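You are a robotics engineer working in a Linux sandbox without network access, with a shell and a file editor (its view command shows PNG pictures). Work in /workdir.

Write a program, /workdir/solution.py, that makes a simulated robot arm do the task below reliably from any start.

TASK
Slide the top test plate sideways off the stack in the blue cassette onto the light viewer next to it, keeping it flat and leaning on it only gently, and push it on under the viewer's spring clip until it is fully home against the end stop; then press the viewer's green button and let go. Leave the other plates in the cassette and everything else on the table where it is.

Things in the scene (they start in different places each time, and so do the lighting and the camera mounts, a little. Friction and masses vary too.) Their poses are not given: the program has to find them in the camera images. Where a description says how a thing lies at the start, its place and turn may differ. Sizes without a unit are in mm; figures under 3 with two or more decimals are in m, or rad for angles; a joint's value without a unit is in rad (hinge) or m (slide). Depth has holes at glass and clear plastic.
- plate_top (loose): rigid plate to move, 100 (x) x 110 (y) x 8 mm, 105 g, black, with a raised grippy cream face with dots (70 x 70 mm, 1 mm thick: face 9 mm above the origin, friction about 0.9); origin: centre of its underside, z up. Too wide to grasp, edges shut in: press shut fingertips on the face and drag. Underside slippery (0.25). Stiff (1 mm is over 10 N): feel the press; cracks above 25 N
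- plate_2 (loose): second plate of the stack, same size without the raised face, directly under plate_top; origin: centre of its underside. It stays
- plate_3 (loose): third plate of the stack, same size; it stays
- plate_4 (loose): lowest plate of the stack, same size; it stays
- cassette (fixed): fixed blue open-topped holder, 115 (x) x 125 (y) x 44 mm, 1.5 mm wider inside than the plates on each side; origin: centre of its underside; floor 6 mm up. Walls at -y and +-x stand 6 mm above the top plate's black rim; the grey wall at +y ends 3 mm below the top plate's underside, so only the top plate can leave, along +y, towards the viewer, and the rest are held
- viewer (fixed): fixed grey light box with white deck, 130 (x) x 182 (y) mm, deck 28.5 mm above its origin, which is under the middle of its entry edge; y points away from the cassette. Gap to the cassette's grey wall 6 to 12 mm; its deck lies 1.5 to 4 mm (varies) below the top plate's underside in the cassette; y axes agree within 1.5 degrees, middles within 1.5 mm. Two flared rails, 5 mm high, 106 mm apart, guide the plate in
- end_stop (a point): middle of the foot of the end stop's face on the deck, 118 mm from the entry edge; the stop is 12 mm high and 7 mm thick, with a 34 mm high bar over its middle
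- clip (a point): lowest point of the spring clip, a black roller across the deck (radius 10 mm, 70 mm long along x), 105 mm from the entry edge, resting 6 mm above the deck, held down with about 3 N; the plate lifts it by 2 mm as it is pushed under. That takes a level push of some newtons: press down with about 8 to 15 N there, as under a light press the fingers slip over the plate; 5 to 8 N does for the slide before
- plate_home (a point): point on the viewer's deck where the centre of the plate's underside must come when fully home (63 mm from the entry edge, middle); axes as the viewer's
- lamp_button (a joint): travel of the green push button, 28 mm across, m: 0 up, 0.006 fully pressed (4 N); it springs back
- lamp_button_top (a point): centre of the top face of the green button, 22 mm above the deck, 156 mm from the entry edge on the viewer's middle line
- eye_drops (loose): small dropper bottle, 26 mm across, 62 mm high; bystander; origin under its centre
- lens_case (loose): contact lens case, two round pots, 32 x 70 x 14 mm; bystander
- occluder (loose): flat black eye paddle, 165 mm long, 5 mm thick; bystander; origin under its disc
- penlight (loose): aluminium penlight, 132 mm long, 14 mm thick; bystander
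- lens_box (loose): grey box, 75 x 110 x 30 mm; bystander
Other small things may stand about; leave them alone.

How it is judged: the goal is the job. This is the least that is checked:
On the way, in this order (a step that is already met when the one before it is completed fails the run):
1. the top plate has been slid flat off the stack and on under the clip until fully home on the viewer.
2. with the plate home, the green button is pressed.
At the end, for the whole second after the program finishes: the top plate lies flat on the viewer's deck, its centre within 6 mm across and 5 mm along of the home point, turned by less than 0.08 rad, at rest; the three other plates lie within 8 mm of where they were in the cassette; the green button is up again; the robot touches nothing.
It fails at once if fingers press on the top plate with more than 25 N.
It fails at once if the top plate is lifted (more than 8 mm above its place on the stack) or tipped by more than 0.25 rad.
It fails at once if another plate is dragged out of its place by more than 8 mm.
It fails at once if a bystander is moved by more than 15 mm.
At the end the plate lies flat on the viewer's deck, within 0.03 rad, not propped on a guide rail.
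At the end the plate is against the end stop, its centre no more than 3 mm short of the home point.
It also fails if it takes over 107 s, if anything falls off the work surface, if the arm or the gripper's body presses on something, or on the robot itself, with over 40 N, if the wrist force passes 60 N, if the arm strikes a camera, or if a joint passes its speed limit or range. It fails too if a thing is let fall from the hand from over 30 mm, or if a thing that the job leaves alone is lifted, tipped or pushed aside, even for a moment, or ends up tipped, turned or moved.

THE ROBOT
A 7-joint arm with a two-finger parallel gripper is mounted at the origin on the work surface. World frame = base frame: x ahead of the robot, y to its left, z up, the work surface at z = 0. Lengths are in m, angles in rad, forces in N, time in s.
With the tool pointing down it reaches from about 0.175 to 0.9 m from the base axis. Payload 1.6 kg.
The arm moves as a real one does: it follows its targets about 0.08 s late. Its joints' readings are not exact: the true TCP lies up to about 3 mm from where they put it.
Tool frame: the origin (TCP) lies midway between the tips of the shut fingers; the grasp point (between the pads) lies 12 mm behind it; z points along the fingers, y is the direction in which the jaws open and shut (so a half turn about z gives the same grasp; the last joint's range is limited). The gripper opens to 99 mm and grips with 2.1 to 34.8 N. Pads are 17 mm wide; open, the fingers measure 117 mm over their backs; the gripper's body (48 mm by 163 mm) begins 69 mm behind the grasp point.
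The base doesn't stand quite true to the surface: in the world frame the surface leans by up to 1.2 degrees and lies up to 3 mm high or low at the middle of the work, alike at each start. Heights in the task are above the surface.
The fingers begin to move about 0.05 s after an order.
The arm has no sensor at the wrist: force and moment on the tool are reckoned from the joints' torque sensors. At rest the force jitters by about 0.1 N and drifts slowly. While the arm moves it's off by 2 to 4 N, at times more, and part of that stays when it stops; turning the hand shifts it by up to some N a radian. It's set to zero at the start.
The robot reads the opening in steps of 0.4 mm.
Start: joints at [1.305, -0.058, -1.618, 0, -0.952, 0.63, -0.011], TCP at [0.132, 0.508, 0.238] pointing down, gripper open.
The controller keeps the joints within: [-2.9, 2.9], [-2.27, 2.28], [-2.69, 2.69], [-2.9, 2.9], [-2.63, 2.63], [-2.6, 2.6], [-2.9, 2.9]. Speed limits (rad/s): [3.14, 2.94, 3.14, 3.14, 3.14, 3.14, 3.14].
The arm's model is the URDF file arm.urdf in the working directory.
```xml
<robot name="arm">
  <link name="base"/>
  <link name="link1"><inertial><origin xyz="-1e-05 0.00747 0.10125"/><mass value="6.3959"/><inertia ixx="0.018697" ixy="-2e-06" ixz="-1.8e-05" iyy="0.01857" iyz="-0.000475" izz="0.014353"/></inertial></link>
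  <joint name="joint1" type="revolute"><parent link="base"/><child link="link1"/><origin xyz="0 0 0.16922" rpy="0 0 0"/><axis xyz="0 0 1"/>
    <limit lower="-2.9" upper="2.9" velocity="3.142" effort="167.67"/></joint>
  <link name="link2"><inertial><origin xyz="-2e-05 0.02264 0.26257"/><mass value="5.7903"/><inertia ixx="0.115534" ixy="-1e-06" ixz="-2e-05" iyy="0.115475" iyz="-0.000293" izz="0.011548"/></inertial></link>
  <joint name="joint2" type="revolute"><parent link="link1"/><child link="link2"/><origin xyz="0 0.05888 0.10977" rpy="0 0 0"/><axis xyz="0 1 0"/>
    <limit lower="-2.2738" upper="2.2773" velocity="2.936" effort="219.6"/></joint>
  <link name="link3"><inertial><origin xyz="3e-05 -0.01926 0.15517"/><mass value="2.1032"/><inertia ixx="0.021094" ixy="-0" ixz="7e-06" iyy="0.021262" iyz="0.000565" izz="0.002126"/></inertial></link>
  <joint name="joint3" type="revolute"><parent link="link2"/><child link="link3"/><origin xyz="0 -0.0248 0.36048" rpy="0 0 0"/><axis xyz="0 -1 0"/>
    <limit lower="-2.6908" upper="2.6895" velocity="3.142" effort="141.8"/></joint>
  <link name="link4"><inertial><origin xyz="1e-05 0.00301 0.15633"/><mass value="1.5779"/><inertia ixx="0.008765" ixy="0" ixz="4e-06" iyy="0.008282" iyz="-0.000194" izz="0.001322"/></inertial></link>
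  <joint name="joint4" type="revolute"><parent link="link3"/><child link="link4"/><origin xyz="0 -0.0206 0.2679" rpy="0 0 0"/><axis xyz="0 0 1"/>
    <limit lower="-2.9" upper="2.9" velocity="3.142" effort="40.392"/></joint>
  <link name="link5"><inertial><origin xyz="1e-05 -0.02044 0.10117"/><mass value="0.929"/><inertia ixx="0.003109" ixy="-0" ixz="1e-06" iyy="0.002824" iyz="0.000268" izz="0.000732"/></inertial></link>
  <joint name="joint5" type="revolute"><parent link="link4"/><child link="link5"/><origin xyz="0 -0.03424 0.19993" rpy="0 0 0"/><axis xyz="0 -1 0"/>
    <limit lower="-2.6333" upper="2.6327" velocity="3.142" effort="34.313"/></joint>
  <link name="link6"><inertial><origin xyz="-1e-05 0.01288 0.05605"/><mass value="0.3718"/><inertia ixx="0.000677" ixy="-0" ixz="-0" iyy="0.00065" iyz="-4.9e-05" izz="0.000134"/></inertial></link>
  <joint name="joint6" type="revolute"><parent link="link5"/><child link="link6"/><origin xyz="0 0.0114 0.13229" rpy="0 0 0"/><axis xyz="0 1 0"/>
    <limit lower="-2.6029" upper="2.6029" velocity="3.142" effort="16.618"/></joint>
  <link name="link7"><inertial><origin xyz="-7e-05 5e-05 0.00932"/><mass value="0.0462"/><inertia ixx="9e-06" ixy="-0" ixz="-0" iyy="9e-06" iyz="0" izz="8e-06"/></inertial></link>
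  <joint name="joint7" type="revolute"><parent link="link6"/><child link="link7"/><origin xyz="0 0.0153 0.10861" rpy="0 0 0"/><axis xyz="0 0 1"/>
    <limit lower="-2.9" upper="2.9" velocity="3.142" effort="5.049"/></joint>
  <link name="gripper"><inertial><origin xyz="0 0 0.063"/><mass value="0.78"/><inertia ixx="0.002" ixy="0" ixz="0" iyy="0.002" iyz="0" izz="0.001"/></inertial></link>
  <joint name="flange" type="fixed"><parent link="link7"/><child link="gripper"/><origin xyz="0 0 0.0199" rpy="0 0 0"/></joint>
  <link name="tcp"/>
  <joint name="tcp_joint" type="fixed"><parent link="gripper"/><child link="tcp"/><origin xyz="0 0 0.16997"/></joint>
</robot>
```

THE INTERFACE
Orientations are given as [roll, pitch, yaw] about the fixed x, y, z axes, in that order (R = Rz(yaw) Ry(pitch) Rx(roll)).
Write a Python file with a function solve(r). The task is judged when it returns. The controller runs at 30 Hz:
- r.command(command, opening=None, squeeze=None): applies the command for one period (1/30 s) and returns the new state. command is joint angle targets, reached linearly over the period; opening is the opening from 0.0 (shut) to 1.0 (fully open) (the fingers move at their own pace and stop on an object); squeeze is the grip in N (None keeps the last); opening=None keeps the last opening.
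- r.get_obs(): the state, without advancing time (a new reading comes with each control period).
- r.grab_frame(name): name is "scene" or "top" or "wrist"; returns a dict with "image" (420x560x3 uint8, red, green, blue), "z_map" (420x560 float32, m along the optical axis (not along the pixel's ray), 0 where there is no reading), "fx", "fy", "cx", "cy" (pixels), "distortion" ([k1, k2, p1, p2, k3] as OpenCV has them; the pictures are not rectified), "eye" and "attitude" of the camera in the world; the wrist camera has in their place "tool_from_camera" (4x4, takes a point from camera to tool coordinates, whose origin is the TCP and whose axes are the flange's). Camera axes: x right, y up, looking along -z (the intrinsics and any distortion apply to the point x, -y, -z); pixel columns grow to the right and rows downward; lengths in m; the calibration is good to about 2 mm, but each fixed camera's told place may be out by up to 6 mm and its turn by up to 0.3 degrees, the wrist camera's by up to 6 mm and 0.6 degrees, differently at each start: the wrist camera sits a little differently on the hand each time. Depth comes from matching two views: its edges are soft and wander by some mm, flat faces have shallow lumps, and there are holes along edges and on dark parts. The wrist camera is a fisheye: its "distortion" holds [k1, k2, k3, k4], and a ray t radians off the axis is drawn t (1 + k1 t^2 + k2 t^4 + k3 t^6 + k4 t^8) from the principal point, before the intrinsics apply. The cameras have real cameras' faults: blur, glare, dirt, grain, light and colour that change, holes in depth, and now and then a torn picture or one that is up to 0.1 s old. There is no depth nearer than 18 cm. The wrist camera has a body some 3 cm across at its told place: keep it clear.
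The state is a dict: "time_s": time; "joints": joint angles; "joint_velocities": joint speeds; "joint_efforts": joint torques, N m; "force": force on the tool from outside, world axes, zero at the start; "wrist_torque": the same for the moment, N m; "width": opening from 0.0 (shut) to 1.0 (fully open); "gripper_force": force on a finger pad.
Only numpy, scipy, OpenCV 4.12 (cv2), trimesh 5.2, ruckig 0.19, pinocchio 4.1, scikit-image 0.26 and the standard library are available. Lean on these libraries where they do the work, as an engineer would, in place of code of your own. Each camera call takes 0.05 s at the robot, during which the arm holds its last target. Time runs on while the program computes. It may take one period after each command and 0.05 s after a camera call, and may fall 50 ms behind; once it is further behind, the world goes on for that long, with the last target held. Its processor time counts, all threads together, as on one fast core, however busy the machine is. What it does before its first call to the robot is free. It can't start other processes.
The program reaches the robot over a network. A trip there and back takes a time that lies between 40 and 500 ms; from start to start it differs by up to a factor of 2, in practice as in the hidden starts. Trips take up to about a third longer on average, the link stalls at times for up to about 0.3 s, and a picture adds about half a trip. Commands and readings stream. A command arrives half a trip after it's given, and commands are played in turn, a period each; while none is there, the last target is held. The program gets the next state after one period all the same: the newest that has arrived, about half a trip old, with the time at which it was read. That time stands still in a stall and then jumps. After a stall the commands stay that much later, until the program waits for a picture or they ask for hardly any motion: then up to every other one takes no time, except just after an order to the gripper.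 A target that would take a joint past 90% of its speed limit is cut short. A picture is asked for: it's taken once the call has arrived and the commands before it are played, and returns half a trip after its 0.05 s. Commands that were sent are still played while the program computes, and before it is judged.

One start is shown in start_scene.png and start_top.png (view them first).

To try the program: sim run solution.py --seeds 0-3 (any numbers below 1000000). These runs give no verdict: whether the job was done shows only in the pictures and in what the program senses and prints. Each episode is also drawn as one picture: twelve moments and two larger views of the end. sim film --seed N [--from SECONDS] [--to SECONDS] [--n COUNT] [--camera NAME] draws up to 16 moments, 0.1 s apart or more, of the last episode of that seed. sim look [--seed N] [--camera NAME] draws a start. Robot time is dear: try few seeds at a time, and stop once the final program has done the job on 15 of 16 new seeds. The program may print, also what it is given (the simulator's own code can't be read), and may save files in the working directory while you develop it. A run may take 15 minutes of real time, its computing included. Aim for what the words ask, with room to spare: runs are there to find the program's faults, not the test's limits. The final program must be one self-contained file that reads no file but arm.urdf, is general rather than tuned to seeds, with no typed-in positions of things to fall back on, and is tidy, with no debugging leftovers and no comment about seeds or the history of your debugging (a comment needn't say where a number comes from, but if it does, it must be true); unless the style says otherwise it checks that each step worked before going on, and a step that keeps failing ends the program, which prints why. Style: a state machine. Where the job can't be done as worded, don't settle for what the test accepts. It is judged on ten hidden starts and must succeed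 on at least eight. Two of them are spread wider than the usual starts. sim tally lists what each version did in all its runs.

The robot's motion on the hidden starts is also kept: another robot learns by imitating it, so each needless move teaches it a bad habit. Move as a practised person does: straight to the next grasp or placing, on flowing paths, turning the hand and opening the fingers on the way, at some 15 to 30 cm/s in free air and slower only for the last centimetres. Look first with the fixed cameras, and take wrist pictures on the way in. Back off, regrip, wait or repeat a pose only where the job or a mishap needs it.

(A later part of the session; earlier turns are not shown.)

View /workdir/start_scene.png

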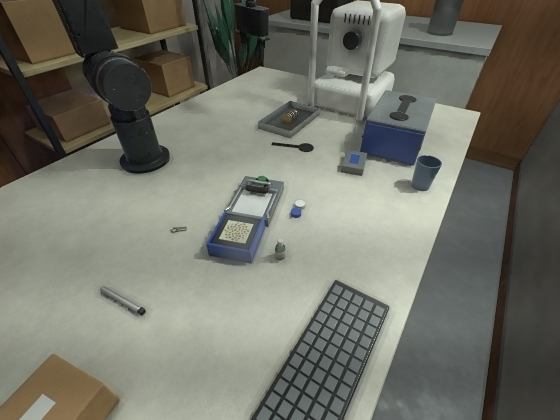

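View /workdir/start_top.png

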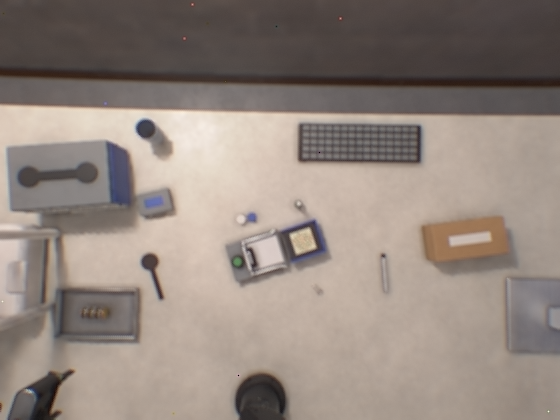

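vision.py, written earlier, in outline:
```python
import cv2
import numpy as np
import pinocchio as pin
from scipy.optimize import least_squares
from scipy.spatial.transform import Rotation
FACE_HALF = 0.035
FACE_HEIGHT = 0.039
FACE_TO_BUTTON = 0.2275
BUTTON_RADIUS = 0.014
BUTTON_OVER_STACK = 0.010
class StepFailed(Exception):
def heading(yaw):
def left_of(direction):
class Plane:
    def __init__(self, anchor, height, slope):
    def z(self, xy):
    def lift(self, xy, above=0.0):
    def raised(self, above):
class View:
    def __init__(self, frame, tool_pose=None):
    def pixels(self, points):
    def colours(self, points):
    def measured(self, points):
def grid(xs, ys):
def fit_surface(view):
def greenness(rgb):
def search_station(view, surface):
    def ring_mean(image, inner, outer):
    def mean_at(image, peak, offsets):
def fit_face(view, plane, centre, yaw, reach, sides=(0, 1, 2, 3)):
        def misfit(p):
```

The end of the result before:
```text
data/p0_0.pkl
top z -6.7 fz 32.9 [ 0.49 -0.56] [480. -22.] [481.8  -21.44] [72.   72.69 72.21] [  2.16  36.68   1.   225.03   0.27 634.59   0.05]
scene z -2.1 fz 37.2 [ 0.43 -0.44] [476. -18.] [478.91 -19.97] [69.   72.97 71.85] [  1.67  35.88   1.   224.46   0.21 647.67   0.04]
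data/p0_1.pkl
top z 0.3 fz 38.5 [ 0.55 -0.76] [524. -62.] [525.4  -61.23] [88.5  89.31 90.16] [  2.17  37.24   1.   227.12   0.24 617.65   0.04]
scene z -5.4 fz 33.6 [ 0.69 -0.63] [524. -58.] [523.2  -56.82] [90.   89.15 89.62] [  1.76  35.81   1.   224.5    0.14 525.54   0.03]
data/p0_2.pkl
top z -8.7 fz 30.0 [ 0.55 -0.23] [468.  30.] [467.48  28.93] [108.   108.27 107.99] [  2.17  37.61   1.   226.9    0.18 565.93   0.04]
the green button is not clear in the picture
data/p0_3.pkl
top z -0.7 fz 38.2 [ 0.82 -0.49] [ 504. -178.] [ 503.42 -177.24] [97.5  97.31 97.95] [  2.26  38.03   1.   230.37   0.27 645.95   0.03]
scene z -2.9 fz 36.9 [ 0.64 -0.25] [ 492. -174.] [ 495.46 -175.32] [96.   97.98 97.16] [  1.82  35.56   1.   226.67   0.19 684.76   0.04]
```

```bash
cd /workdir; cat > logwrap.py <<'E'

import pickle as _pk, time as _tm
class _Log:
    def __init__(s,r): s.r=r; s.rows=[]; s.frames=[]; s.tag=''; s.notes={}
    def get_obs(s): return s.r.get_obs()
    def command(s,q,opening=None,squeeze=None):
        o=s.r.command(q,opening=opening,squeeze=squeeze); s.rows.append((np.array(q),o,s.tag)); return o
    def grab_frame(s,n):
        f=s.r.grab_frame(n); s.frames.append((n,f,s.r.get_obs(),len(s.rows))); return f
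_solve=solve
def solve(r):
    L=_Log(r)
    try: _solve(L)
    finally:
        fn=f'data/{RUN}_{int(abs(L.frames[0][1]["eye"][0])*1e6)}.pkl'
        _pk.dump(dict(rows=L.rows,frames=L.frames,notes=L.notes),open(fn,'wb')); print(fn)
E
cat > p1.py <<'E'

RUN='p1'
DT=1/30
M=pin.buildModelFromUrdf('arm.urdf');D=M.createData();TCP=M.getFrameId('tcp')
def fk(q):
    pin.framesForwardKinematics(M,D,np.array(q));return D.oMf[TCP].homogeneous.copy()
def rot(yaw):
    return Rotation.from_euler('xyz',[np.pi,0,yaw+np.pi]).as_matrix()
def ik(q,p,yaw):
    q=q.copy();R=rot(yaw)
    for _ in range(3):
        T=fk(q);e=np.r_[p-T[:3,3],pin.log3(R@T[:3,:3].T)]
        J=pin.computeFrameJacobian(M,D,q,TCP,pin.LOCAL_WORLD_ALIGNED)
        q+=np.linalg.pinv(J)@e
    return q
def solve(r):
    v=View(r.grab_frame('top'));s=fit_surface(v);c,y,m=search_station(v,s)
    c,_,_,_=fit_face(v,s.raised(.039),c,y,.012);b=find_button(v,s.raised(.049),c+heading(y)*.2275)[0]
    y=np.arctan2(*(b-c)[::-1])
    v2=View(r.grab_frame('scene'));s2=fit_surface(v2);c2=fit_face(v2,s2.raised(.039),c,y,.018)[0]
    c=(c+c2)/2;z=(s.z(c)+s2.z(c))/2+.039
    st=dict(q=np.array(r.get_obs()['joints']));T=fk(st['q']);st['p']=T[:3,3];st['y']=np.arctan2(-T[1,0],-T[0,0])
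    def go(p,yaw):
        st['q']=ik(st['q'],p,yaw);st['p']=p;st['y']=yaw;return r.command(st['q'],opening=0.,squeeze=30)
    def line(p,T,yaw=None,smooth=True):
        p0,y0=st['p'].copy(),st['y'];yaw=y0 if yaw is None else yaw
        for u in np.linspace(0,1,int(T/DT)+1)[1:]:
            if smooth:u=u**3*(10-15*u+6*u*u)
            o=go(p0+(p-p0)*u,y0+(yaw-y0)*u)
        return o
    def hold(T): return line(st['p'],T)
    u=np.r_[heading(y),0]
    r.tag='go';line(np.r_[c,z+.06],3,y);hold(.3);f=r.grab_frame('wrist')
    w=View(f,fk(r.get_obs()['joints']))
    fz=np.nanmedian(w.measured(s.lift(c+grid(*[np.linspace(-.025,.025,15)]*2),.039))[...,2]);print('z',s.z(c)+.039,s2.z(c)+.039,fz)
    line(np.r_[c,z+.04],.6);hold(.3);r.grab_frame('wrist')
    r.tag='airdown';line(np.r_[c,z+.035],1.5,smooth=False);hold(.5)
    r.tag='air';line(st['p']+u*.09,3,smooth=False);hold(.5);line(st['p']+u*.02,2,smooth=False);hold(.5)
    r.tag='back';line(np.r_[c,z+.012],1.2);hold(.3)
    r.tag='down';F=[]
    for i in range(400):
        o=go(st['p']-[0,0,.002*DT],y);F.append(o['force'][2])
        if i>25 and F[-1]-np.median(F[15:25])>3:break
    f0=np.median(F[15:25]);r.tag='hold';o=hold(1);print('touch',fk(o['joints'])[:3,3],st['p'],o['force'],f0)
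    r.grab_frame('wrist')
    r.tag='slide';slope=(s.slope+s2.slope)/2@u[:2]
    for i in range(520):
        F=o['force'][2]-f0
        vz=np.clip((F-7)*.00006,-.002,.002)
        o=go(st['p']+(u*.008+[0,0,vz+slope*.008])*DT,y)
    r.tag='hold2';hold(.6);r.grab_frame('wrist')
    r.tag='up';line(st['p']+[0,0,.02],.7);hold(.2);r.grab_frame('wrist');line(st['p']+[0,0,.03]+u*.02,.7);hold(.2);r.grab_frame('wrist');r.grab_frame('scene');r.grab_frame('top')
    r.notes=dict(u=u,c=c)
E
cat vision.py p1.py logwrap.py > probe1.py; sim run probe1.py --seeds 1
```

```text
seed 1: ran (45.98 s, 0.05 s of it while the program computed)
  peaks (forces smoothed over 0.04 s; joint_speed as a share of its limit): {'wrist_N': 8.9, 'joint_speed': 0.4}
  printed:
    z 0.030384758673286622 0.036417382810797407 0.03365956830447814
    touch [0.47131618 0.02269052 0.03433369] [0.47128245 0.02268352 0.03360107] [-0.74063934  0.11044553  9.05267874] -1.0306571660462758
    data/p1_522612.pkl
seed 1 drawn, picture: /workdir/pics/film_5_1.png
1 run
```

```bash
cd /workdir; python -c "import matplotlib; print(matplotlib.__version__)"; cat > plot.py <<'E'
import sys,pickle,numpy as np,cv2,pinocchio as pin
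M=pin.buildModelFromUrdf('arm.urdf');D=M.createData();TCP=M.getFrameId('tcp')
def fk(q):
    pin.framesForwardKinematics(M,D,np.array(q));return D.oMf[TCP].homogeneous.copy()
def load(fn):
    d=pickle.load(open(fn,'rb'));R=d['rows']
    d['qc']=np.array([r[0] for r in R]);d['tag']=np.array([r[2] for r in R])
    for k in R[0][1]: d[k]=np.array([r[1][k] for r in R])
    d['pc']=np.array([fk(q)[:3,3] for q in d['qc']]);d['pm']=np.array([fk(q)[:3,3] for q in d['joints']])
    return d
def panel(x,ys,name,W=1600,H=230,lim=None):
    im=np.full((H,W,3),255,np.uint8);ys=[np.asarray(y) for y in ys]
    lo,hi=lim or (min(np.nanmin(y) for y in ys),max(np.nanmax(y) for y in ys));hi+=1e-9
    def nice(r,n):
        s=10**np.floor(np.log10(r/n));return next(s*k for k in(1,2,5,10) if r/(s*k)<=n)
    X=lambda v:(v-x.min())/(np.ptp(x))*(W-60)+50;Y=lambda v:H-18-(v-lo)/(hi-lo)*(H-30)
    s=nice(hi-lo,9)
    for g in np.arange(np.ceil(lo/s)*s,hi,s):
        cv2.line(im,(50,int(Y(g))),(W,int(Y(g))),(220,)*3);cv2.putText(im,f'{g:.4g}',(2,int(Y(g))+4),0,.4,(0,0,0))
    s=nice(np.ptp(x),W//55)
    for g in np.arange(np.ceil(x.min()/s)*s,x.max(),s):
        cv2.line(im,(int(X(g)),0),(int(X(g)),H-15),(220,)*3);cv2.putText(im,f'{g:.4g}',(int(X(g))-8,H-3),0,.4,(0,0,0))
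    for y,c in zip(ys,[(0,0,220),(0,150,0),(220,0,0),(0,0,0),(200,0,200),(0,160,220),(150,150,0)]):
        cv2.polylines(im,[np.c_[X(x),np.clip(Y(y),-5,H+5)].astype(np.int32)],False,c,1,cv2.LINE_AA)
    cv2.putText(im,name,(60,14),0,.5,(0,0,0));return im
E
python - <<'E'
from plot import *
d=load('data/p1_522612.pkl');u=d['notes']['u'];w=np.array([-u[1],u[0],0]);c=np.r_[d['notes']['c'],0]
t=np.arange(len(d['qc']))/30
for g in dict.fromkeys(d['tag']):print(g,t[d['tag']==g][[0,-1]])
F=d['force']
cv2.imwrite('pics/m.png',np.vstack([panel(t,[F@u,F@w,F[:,2]],'F along, side, z'),panel(t,[d['pc'][:,2]*1e3,d['pm'][:,2]*1e3],'z cmd, meas',lim=(27,38)),panel(t,[(d['pc']-c)@u*1e3,(d['pm']-c)@u*1e3],'along',lim=(-10,150)),panel(t,((d['pm']-d['pc'])@np.c_[u,w,[0,0,1]]).T*1e3,'err',lim=(-5,3)),panel(t,d['wrist_torque'].T,'torque'),panel(t,[d['time_s']-t],'lag'),panel(t,d['joint_velocities'].T,'qd',lim=(-.08,.08))]))
fr=[f[1]['image'][...,::-1] for f in d['frames'][2:]]
cv2.imwrite('pics/m2.png',np.vstack([np.hstack(fr[:3]),np.hstack(fr[3:6])]))
E
```

View /workdir/pics/m.png

View /workdir/pics/m2.png

```text
go [0.         4.16666667]
airdown [4.2        6.16666667]
air [ 6.2        12.16666667]
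back [12.2        13.66666667]
down [13.7        19.56666667]
hold [19.6        20.56666667]
slide [20.6 37.9]
hold2 [37.93333333 38.5       ]
up [38.53333333 40.3       ]
Traceback (most recent call last):
  File "<string>", line 1, in <module>
    import matplotlib; print(matplotlib.__version__)
    ^^^^^^^^^^^^^^^^^
ModuleNotFoundError: No module named 'matplotlib'
```

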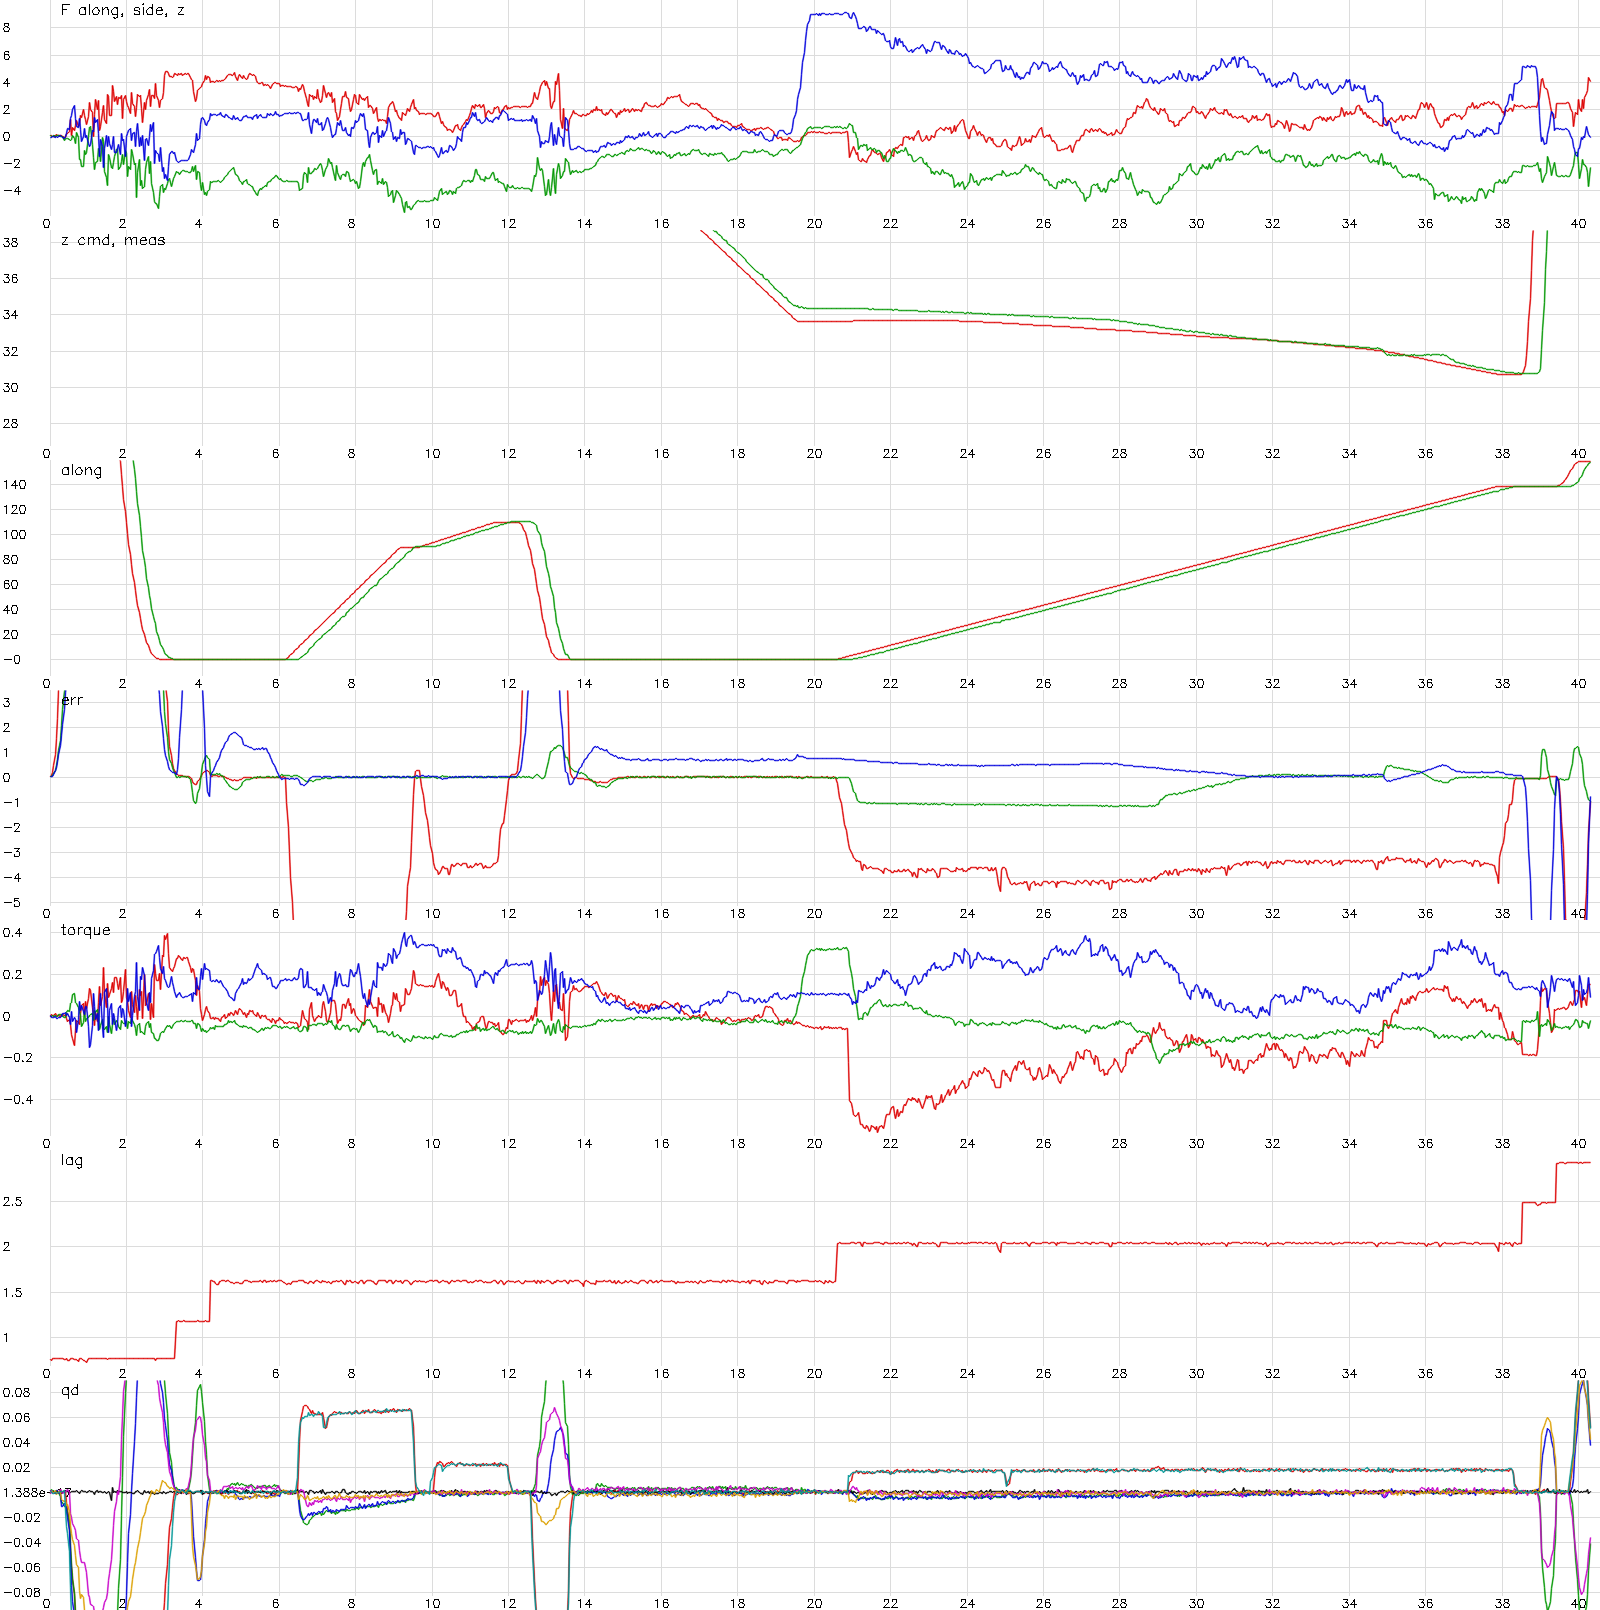

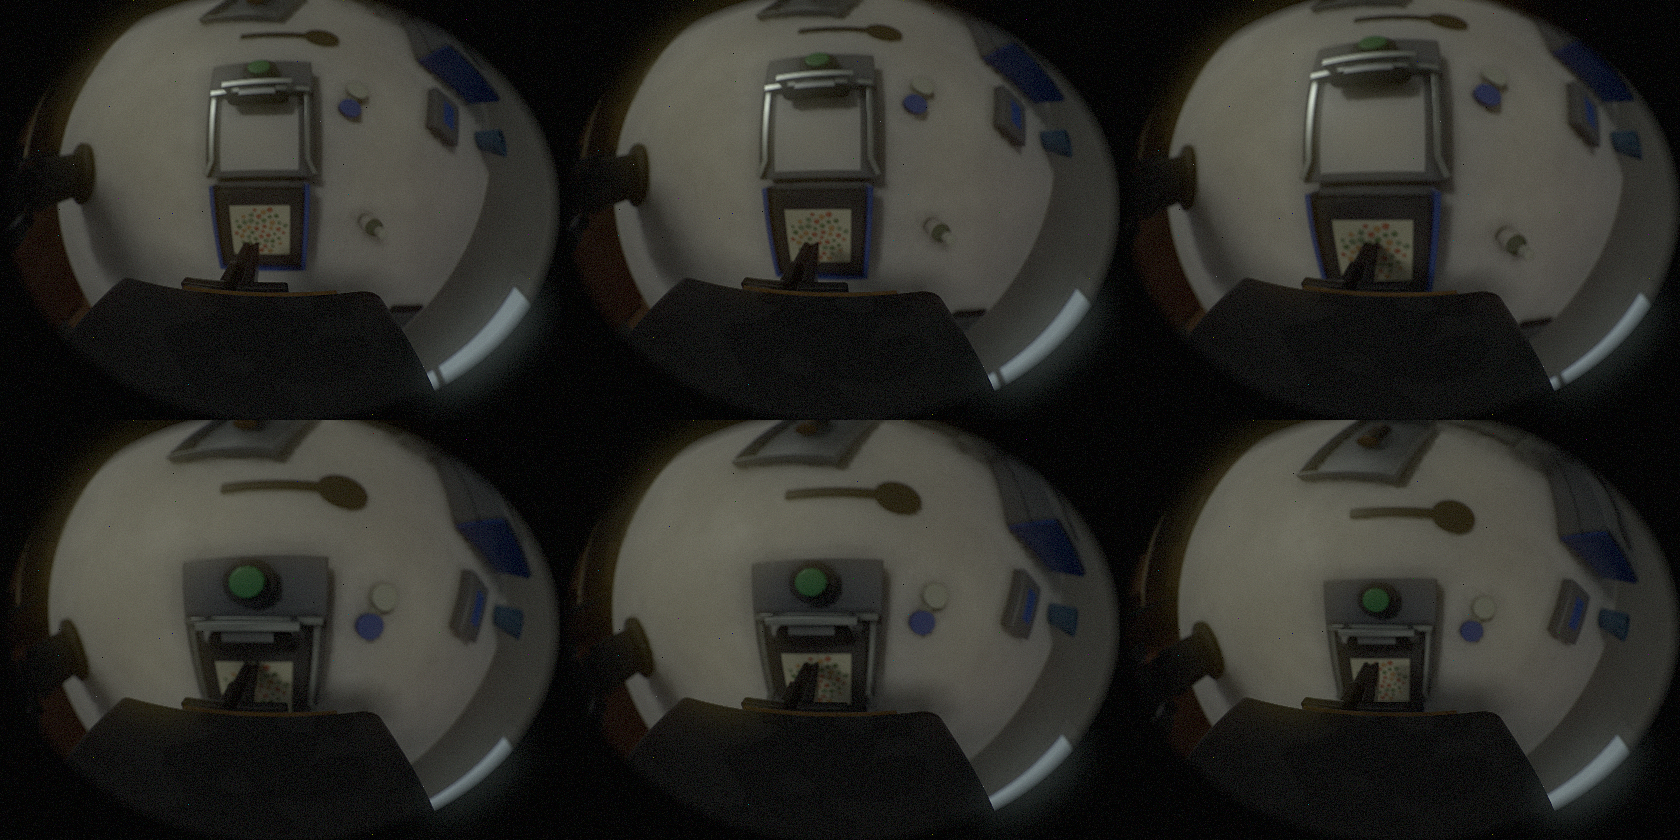

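```bash
cd /workdir; cat > a2.py <<'E'
from plot import *
np.set_printoptions(precision=3,suppress=True,linewidth=170)
d=load('data/p1_522612.pkl');u=d['notes']['u'];w=np.array([-u[1],u[0],0])
t=np.arange(len(d['qc']))/30
q=d['joints'];qc=d['qc']
g=np.array([pin.computeGeneralizedGravity(M,D,x).copy() for x in q])
tau=d['joint_efforts']-g;tau-=tau[0]
print('q',q[600])
ims=[]
sh=lambda s:np.array([np.interp(t-s,t,qc[:,j]) for j in range(7)]).T
e=np.where((t<25)[:,None],q-sh(.37),q-sh(.42))
for j in range(7): ims.append(panel(t,[e[:,j]*1e3,-tau[:,j]],f'j{j+1} err mrad, -tau',lim=(-5,5) if j<3 else (-3,3),H=220))
cv2.imwrite('pics/m.png',np.vstack(ims))
for i in [170,360,560,600,612,1150]: print(t[i],(q-qc)[i-3:i+3].mean(0)*1e3,tau[i-3:i+3].mean(0),d['force'][i])
print(pin.computeFrameJacobian(M,D,q[600],TCP,pin.LOCAL_WORLD_ALIGNED))
E
python a2.py
```

View /workdir/pics/m.png

```text
q [ 0.036 -0.013 -1.984 -0.    -0.818  0.353 -1.849]
5.666666666666667 [-0.071 -1.382  0.975  0.015 -1.13   1.218 -0.002] [-3.966  3.537 -3.189 -1.13  -0.483  0.163  0.284] [2.296 4.705 1.414]
12.0 [-1.137  0.037  0.044  0.037  0.011  0.007 -1.236] [ 0.149  0.626 -3.659 -0.77  -1.475  0.342  0.316] [2.817 3.156 1.212]
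18.666666666666668 [ 0.011 -1.016  0.498 -0.007 -0.757  0.736  0.025] [ 0.331  2.823 -1.892  0.344 -0.004 -0.064  0.122] [0.788 0.812 0.032]
20.0 [ 0.011 -0.878  0.757 -0.006 -0.75   1.108  0.028] [ 0.592  6.269 -4.061  0.571  0.304 -0.547  0.149] [-0.763  0.122  9.013]
20.4 [ 0.012 -0.877  0.767 -0.014 -0.751  1.093  0.036] [ 0.59   6.228 -4.036  0.576  0.315 -0.549  0.14 ] [-0.78   0.061  9.036]
38.333333333333336 [-0.773 -0.268 -0.102 -0.243  0.102  0.011 -0.805] [ 0.421  4.548 -2.138 -0.66  -0.654  0.205  0.213] [1.693 3.06  3.892]
[[-0.023 -0.244  0.605 -0.016  0.422 -0.298  0.   ]
 [ 0.471 -0.009  0.021  0.371  0.015 -0.011 -0.   ]
 [ 0.    -0.472  0.476 -0.007  0.046  0.     0.   ]
 [ 0.    -0.036  0.036  0.92   0.036 -0.036 -0.   ]
 [ 0.     0.999 -0.999  0.033 -0.999  0.999 -0.   ]
 [ 1.     0.    -0.    -0.39   0.    -0.    -1.   ]]
```

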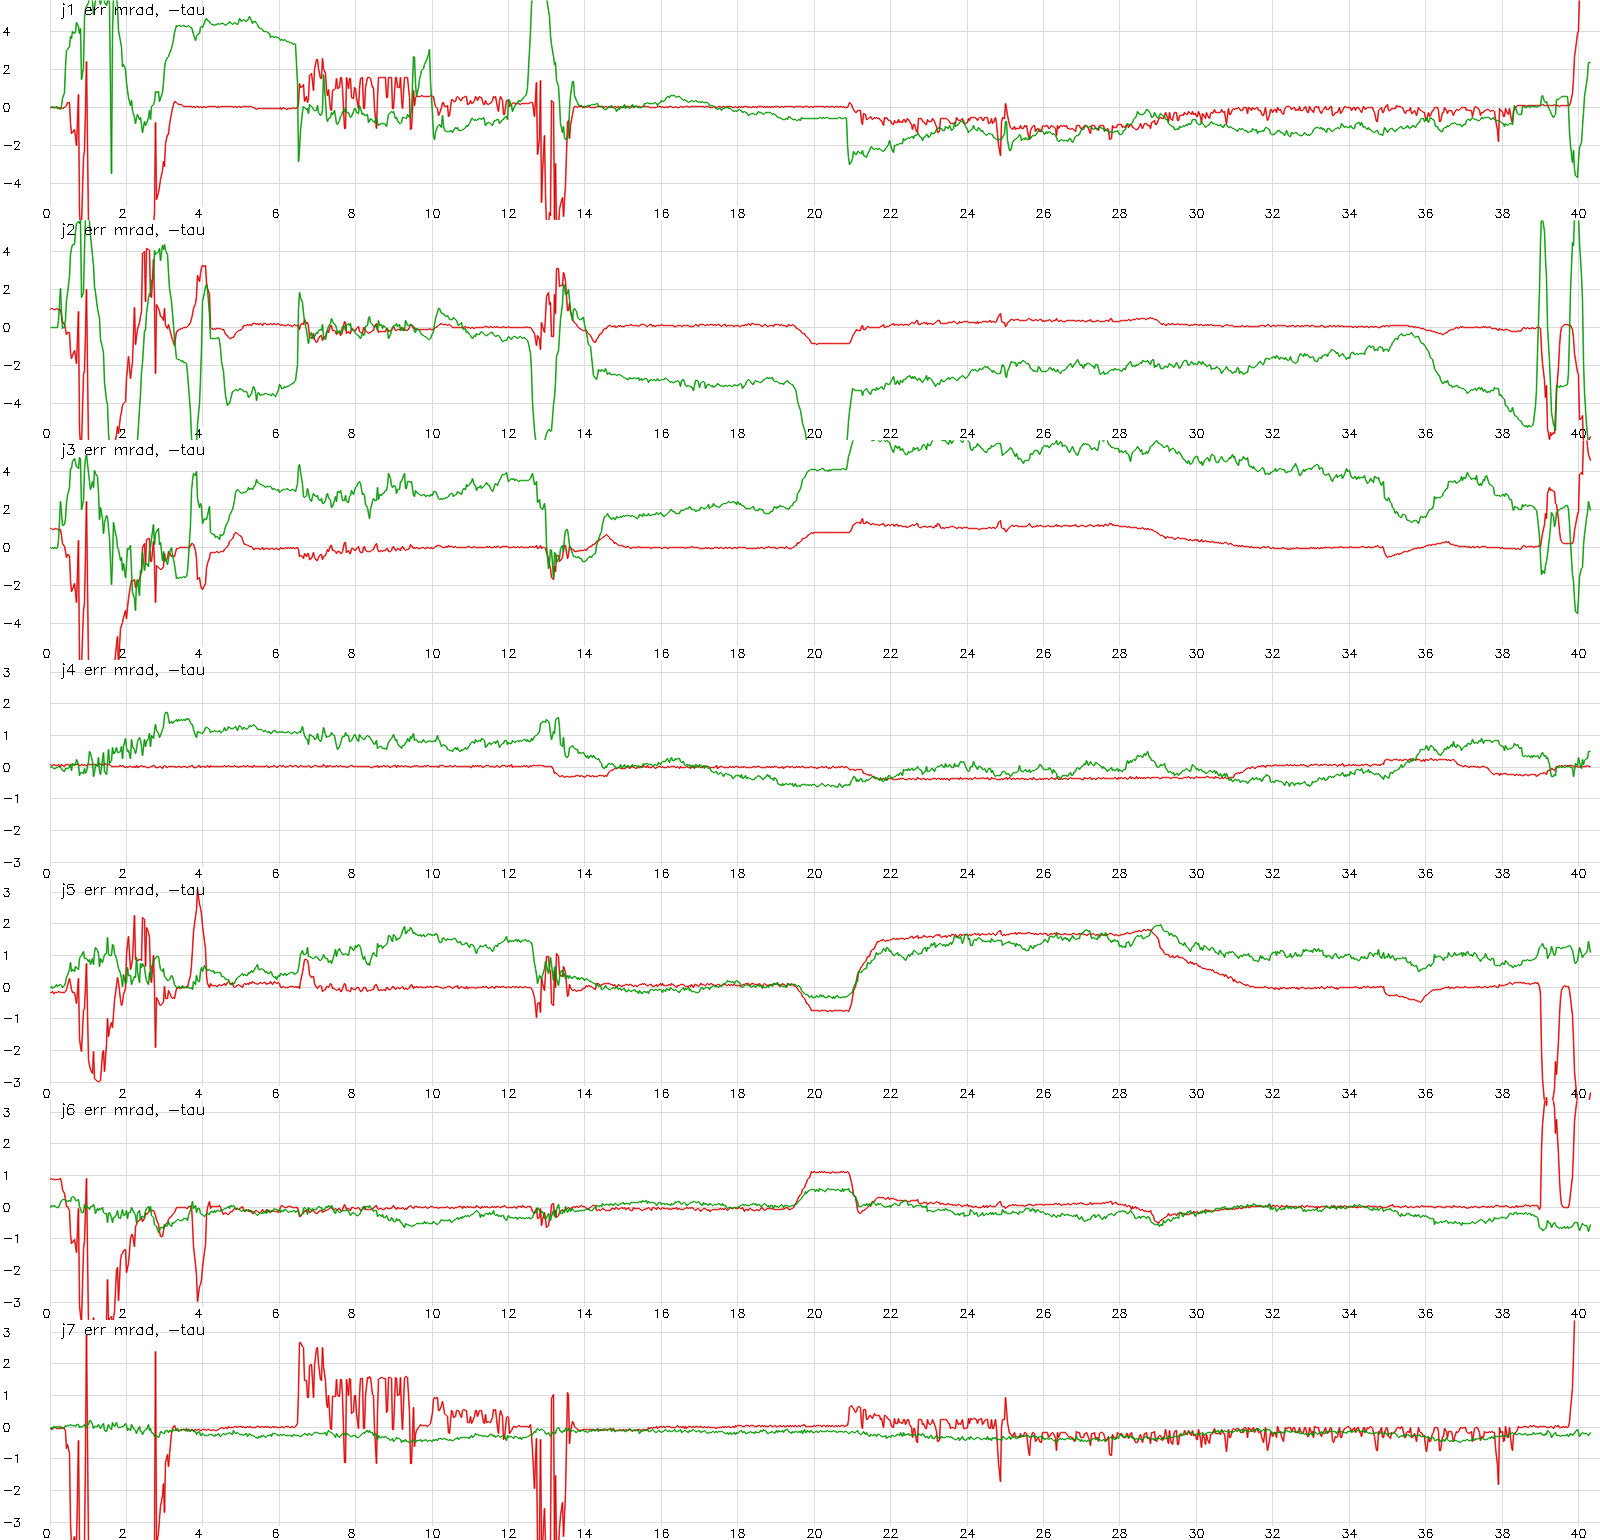

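```bash
cd /workdir; cat > a3.py <<'E'
from plot import *
np.set_printoptions(precision=3,suppress=True,linewidth=170)
d=load('data/p1_522612.pkl');u=d['notes']['u'];w=np.array([-u[1],u[0],0])
t=np.arange(len(d['qc']))/30
G=M.getFrameId('gripper')
tau=[];Js=[]
for q,F,T in zip(d['joints'],d['force'],d['wrist_torque']):
    tau.append(pin.computeFrameJacobian(M,D,q,G,pin.LOCAL_WORLD_ALIGNED).T@np.r_[F,T]);Js.append(pin.computeFrameJacobian(M,D,q,TCP,pin.LOCAL_WORLD_ALIGNED)[:3])
tau=np.array(tau);free=(t>1)&(t<19.3)
s=np.sqrt((tau[free]**2).mean(0));print(s,tau[free].std(0),np.diff(tau[free],axis=0).std(0));print(np.corrcoef(tau[free].T))
Fe=np.array([np.linalg.lstsq(J.T/s[:,None],x/s,rcond=None)[0] for J,x in zip(Js,tau)])
F=d['force']
cv2.imwrite('pics/m.png',np.vstack([panel(t,[F@a,Fe@a],n,H=300) for a,n in((u,'along'),(w,'side'),([0,0,1],'z'))]+[panel(t,tau.T[:3],'tau'),panel(t,tau.T[3:],'tau')]))
E
python a3.py
```

View /workdir/pics/m.png

```text
[1.548 0.534 1.24  0.678 0.692 0.38  0.175] [0.672 0.466 0.694 0.338 0.337 0.188 0.096] [0.173 0.178 0.272 0.115 0.116 0.063 0.036]
[[ 1.    -0.228  0.211  0.939  0.098 -0.064 -0.225]
 [-0.228  1.    -0.784  0.067 -0.216  0.042  0.208]
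 [ 0.211 -0.784  1.    -0.097  0.773 -0.647 -0.696]
 [ 0.939  0.067 -0.097  1.    -0.083  0.069 -0.004]
 [ 0.098 -0.216  0.773 -0.083  1.    -0.983 -0.867]
 [-0.064  0.042 -0.647  0.069 -0.983  1.     0.847]
 [-0.225  0.208 -0.696 -0.004 -0.867  0.847  1.   ]]
```

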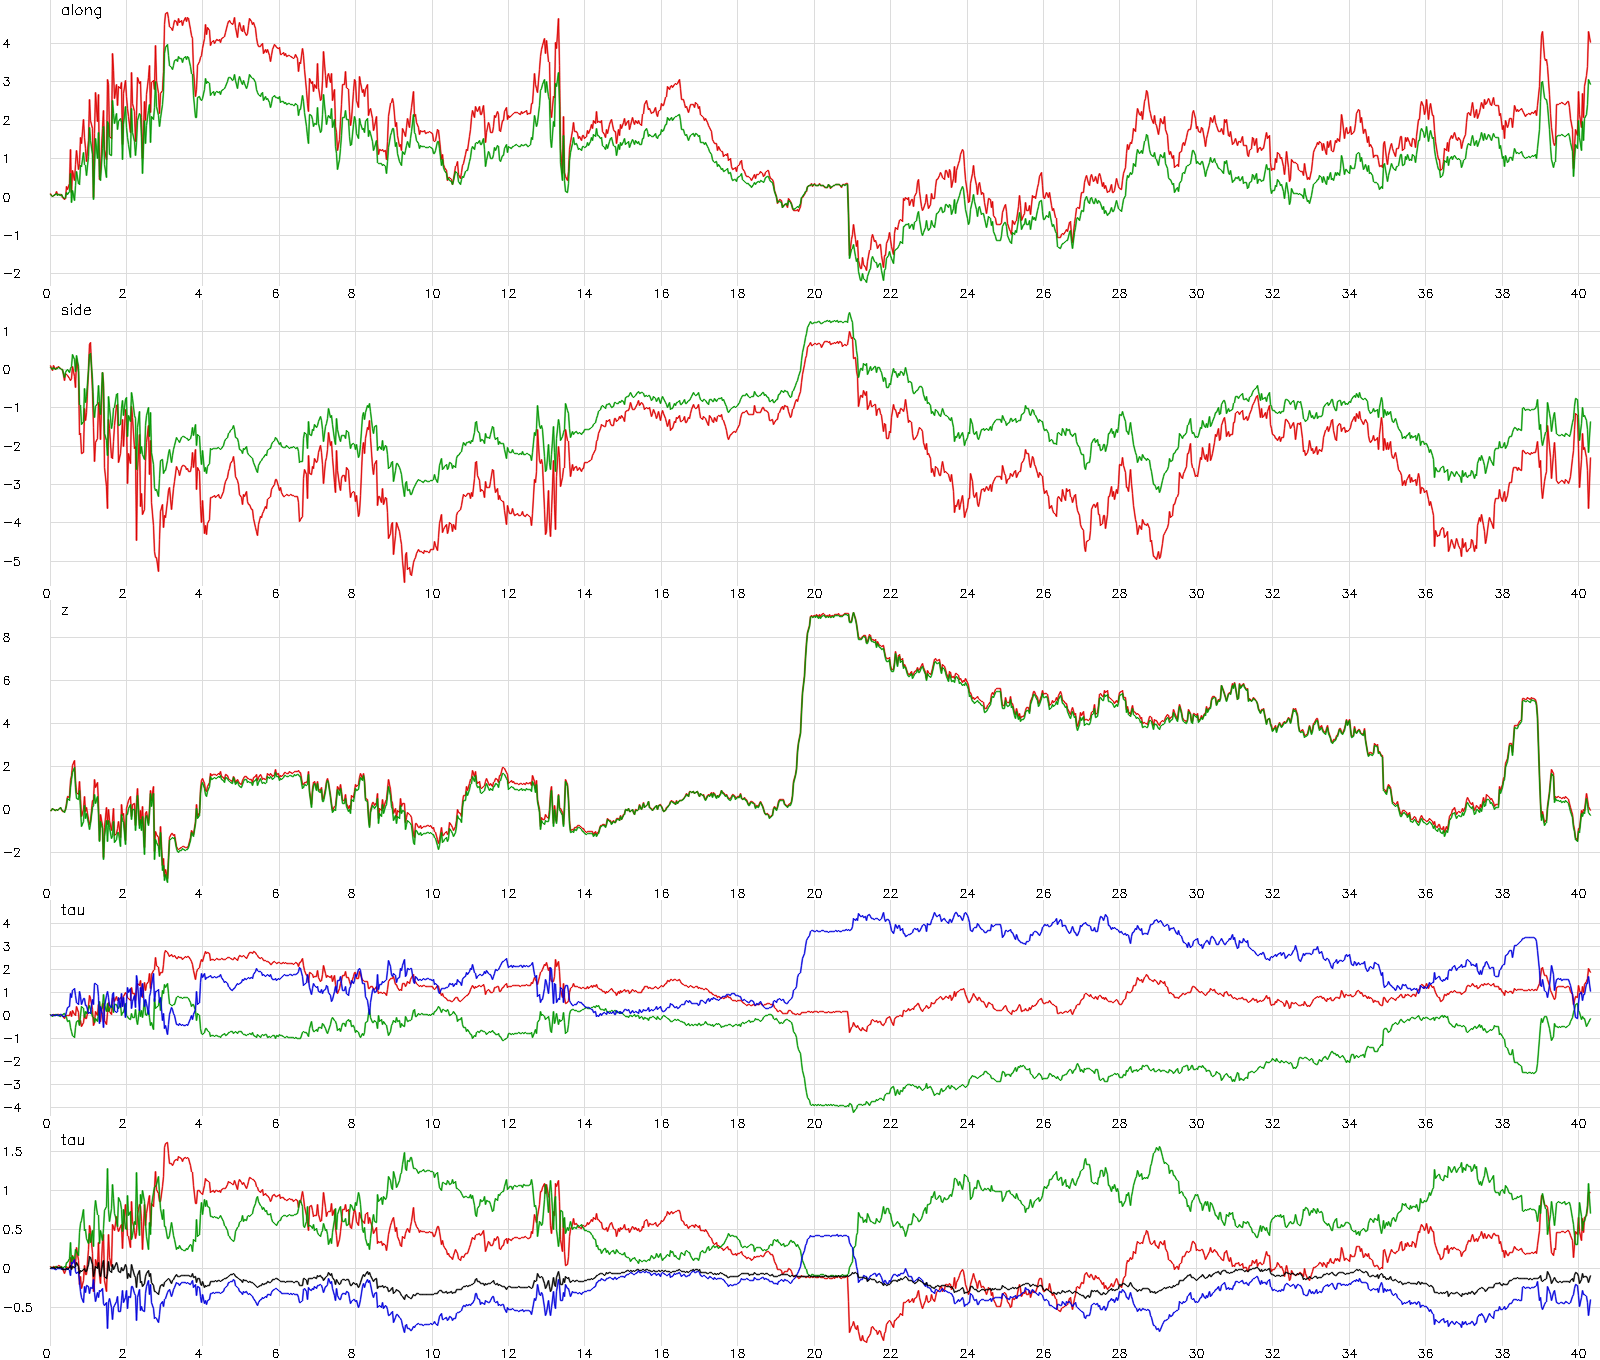

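```bash
cd /workdir; cat > a4.py <<'E'
from plot import *
from vision import *
np.set_printoptions(precision=2,suppress=True,linewidth=170)
d=load('data/p1_522612.pkl');u=d['notes']['u'][:2];w=left_of(u);c=d['notes']['c']
s=fit_surface(View(d['frames'][0][1]))
V=[View(f[1],fk(f[2]['joints'])) for f in d['frames'][2:8]];P=[fk(f[2]['joints'])[:3,3] for f in d['frames'][2:8]]
pl=Plane(c,.03366,s.slope);yaw=np.arctan2(u[1],u[0])
for v in V[:3]:
    r=fit_face(v,pl,c,yaw,.014);b=find_button(v,pl.raised(.01),c+u*.2275);e=b[0]-r[0];print(c*1e3,r[0]*1e3,np.degrees([yaw,r[1],np.arctan2(e[1],e[0])]),r[2:],b[1:],np.linalg.norm(e))
c0=fit_face(V[0],pl,c,yaw,.014)[0]
def patch(v,pl,c,a,b):
    g=grid(np.arange(-a,a+1)*.001,np.arange(-b,b+1)*.001);rgb=v.colours(pl.lift(c+g[...,:1]*u+g[...,1:]*w))
    x=rgb[...,0]-rgb[...,1];return rgb,cv2.GaussianBlur(x,(0,0),1)-cv2.GaussianBlur(x,(0,0),4)
r0,T=patch(V[0],pl,c0,31,31);out=[]
for v,p in zip(V[1:],P[1:]):
    pp=pl if (p[:2]-c)@u<.05 else Plane(P[3],P[3][2]-.0007,s.slope)
    r1,I=patch(v,pp,p[:2],80,50);m=cv2.matchTemplate(I,T,cv2.TM_CCOEFF_NORMED);k=np.array(np.unravel_index(m.argmax(),m.shape))
    m2=m.copy();m2[max(k[0]-4,0):k[0]+5,max(k[1]-4,0):k[1]+5]=0
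    o=(k-[49,19])*.001;cf=p[:2]+o[0]*u+o[1]*w
    print(m.max(),m2.max(),o*1e3,(find_button(v,pp.raised(.013),c+u*.2275)[0]-cf)@u)
    out+=[np.clip(r1[...,::-1]*2,0,255),np.repeat(np.clip(I*12+128,0,255)[...,None],3,2)]
cv2.imwrite('pics/m.png',cv2.resize(np.hstack(out)[::-1].astype(np.uint8),None,fx=1.8,fy=1.8))
E
python a4.py
```

View /workdir/pics/m.png

```text
[471.28  22.68] [471.67  13.56] [107.99 108.19 108.19] (np.float64(0.03592085884185735), np.float64(0.9038461538461539)) (np.float32(0.1926328), np.float32(560.8789)) 0.22634170578693558
[471.28  22.68] [471.58  13.51] [107.99 108.29 108.1 ] (np.float64(0.03607547737872203), np.float64(0.8846153846153846)) (np.float32(0.17855437), np.float32(554.49554)) 0.22664528887527632
[471.28  22.68] [471.33  13.25] [107.99 108.03 108.11] (np.float64(0.036380516294598486), np.float64(0.9038461538461539)) (np.float32(0.17492405), np.float32(545.9964)) 0.22635939306529515
0.91635793 0.23600492 [-9.  2.] 0.2244612985498958
0.7855666 0.28041565 [-9.  3.] 0.22339944052458371
0.4558347 0.26128793 [-32.   3.] 0.11381092550342585
0.6992355 0.23364766 [-32.   3.] 0.11368097002702729
0.37384036 0.22653511 [-49.   2.] 0.11059655211732479
```

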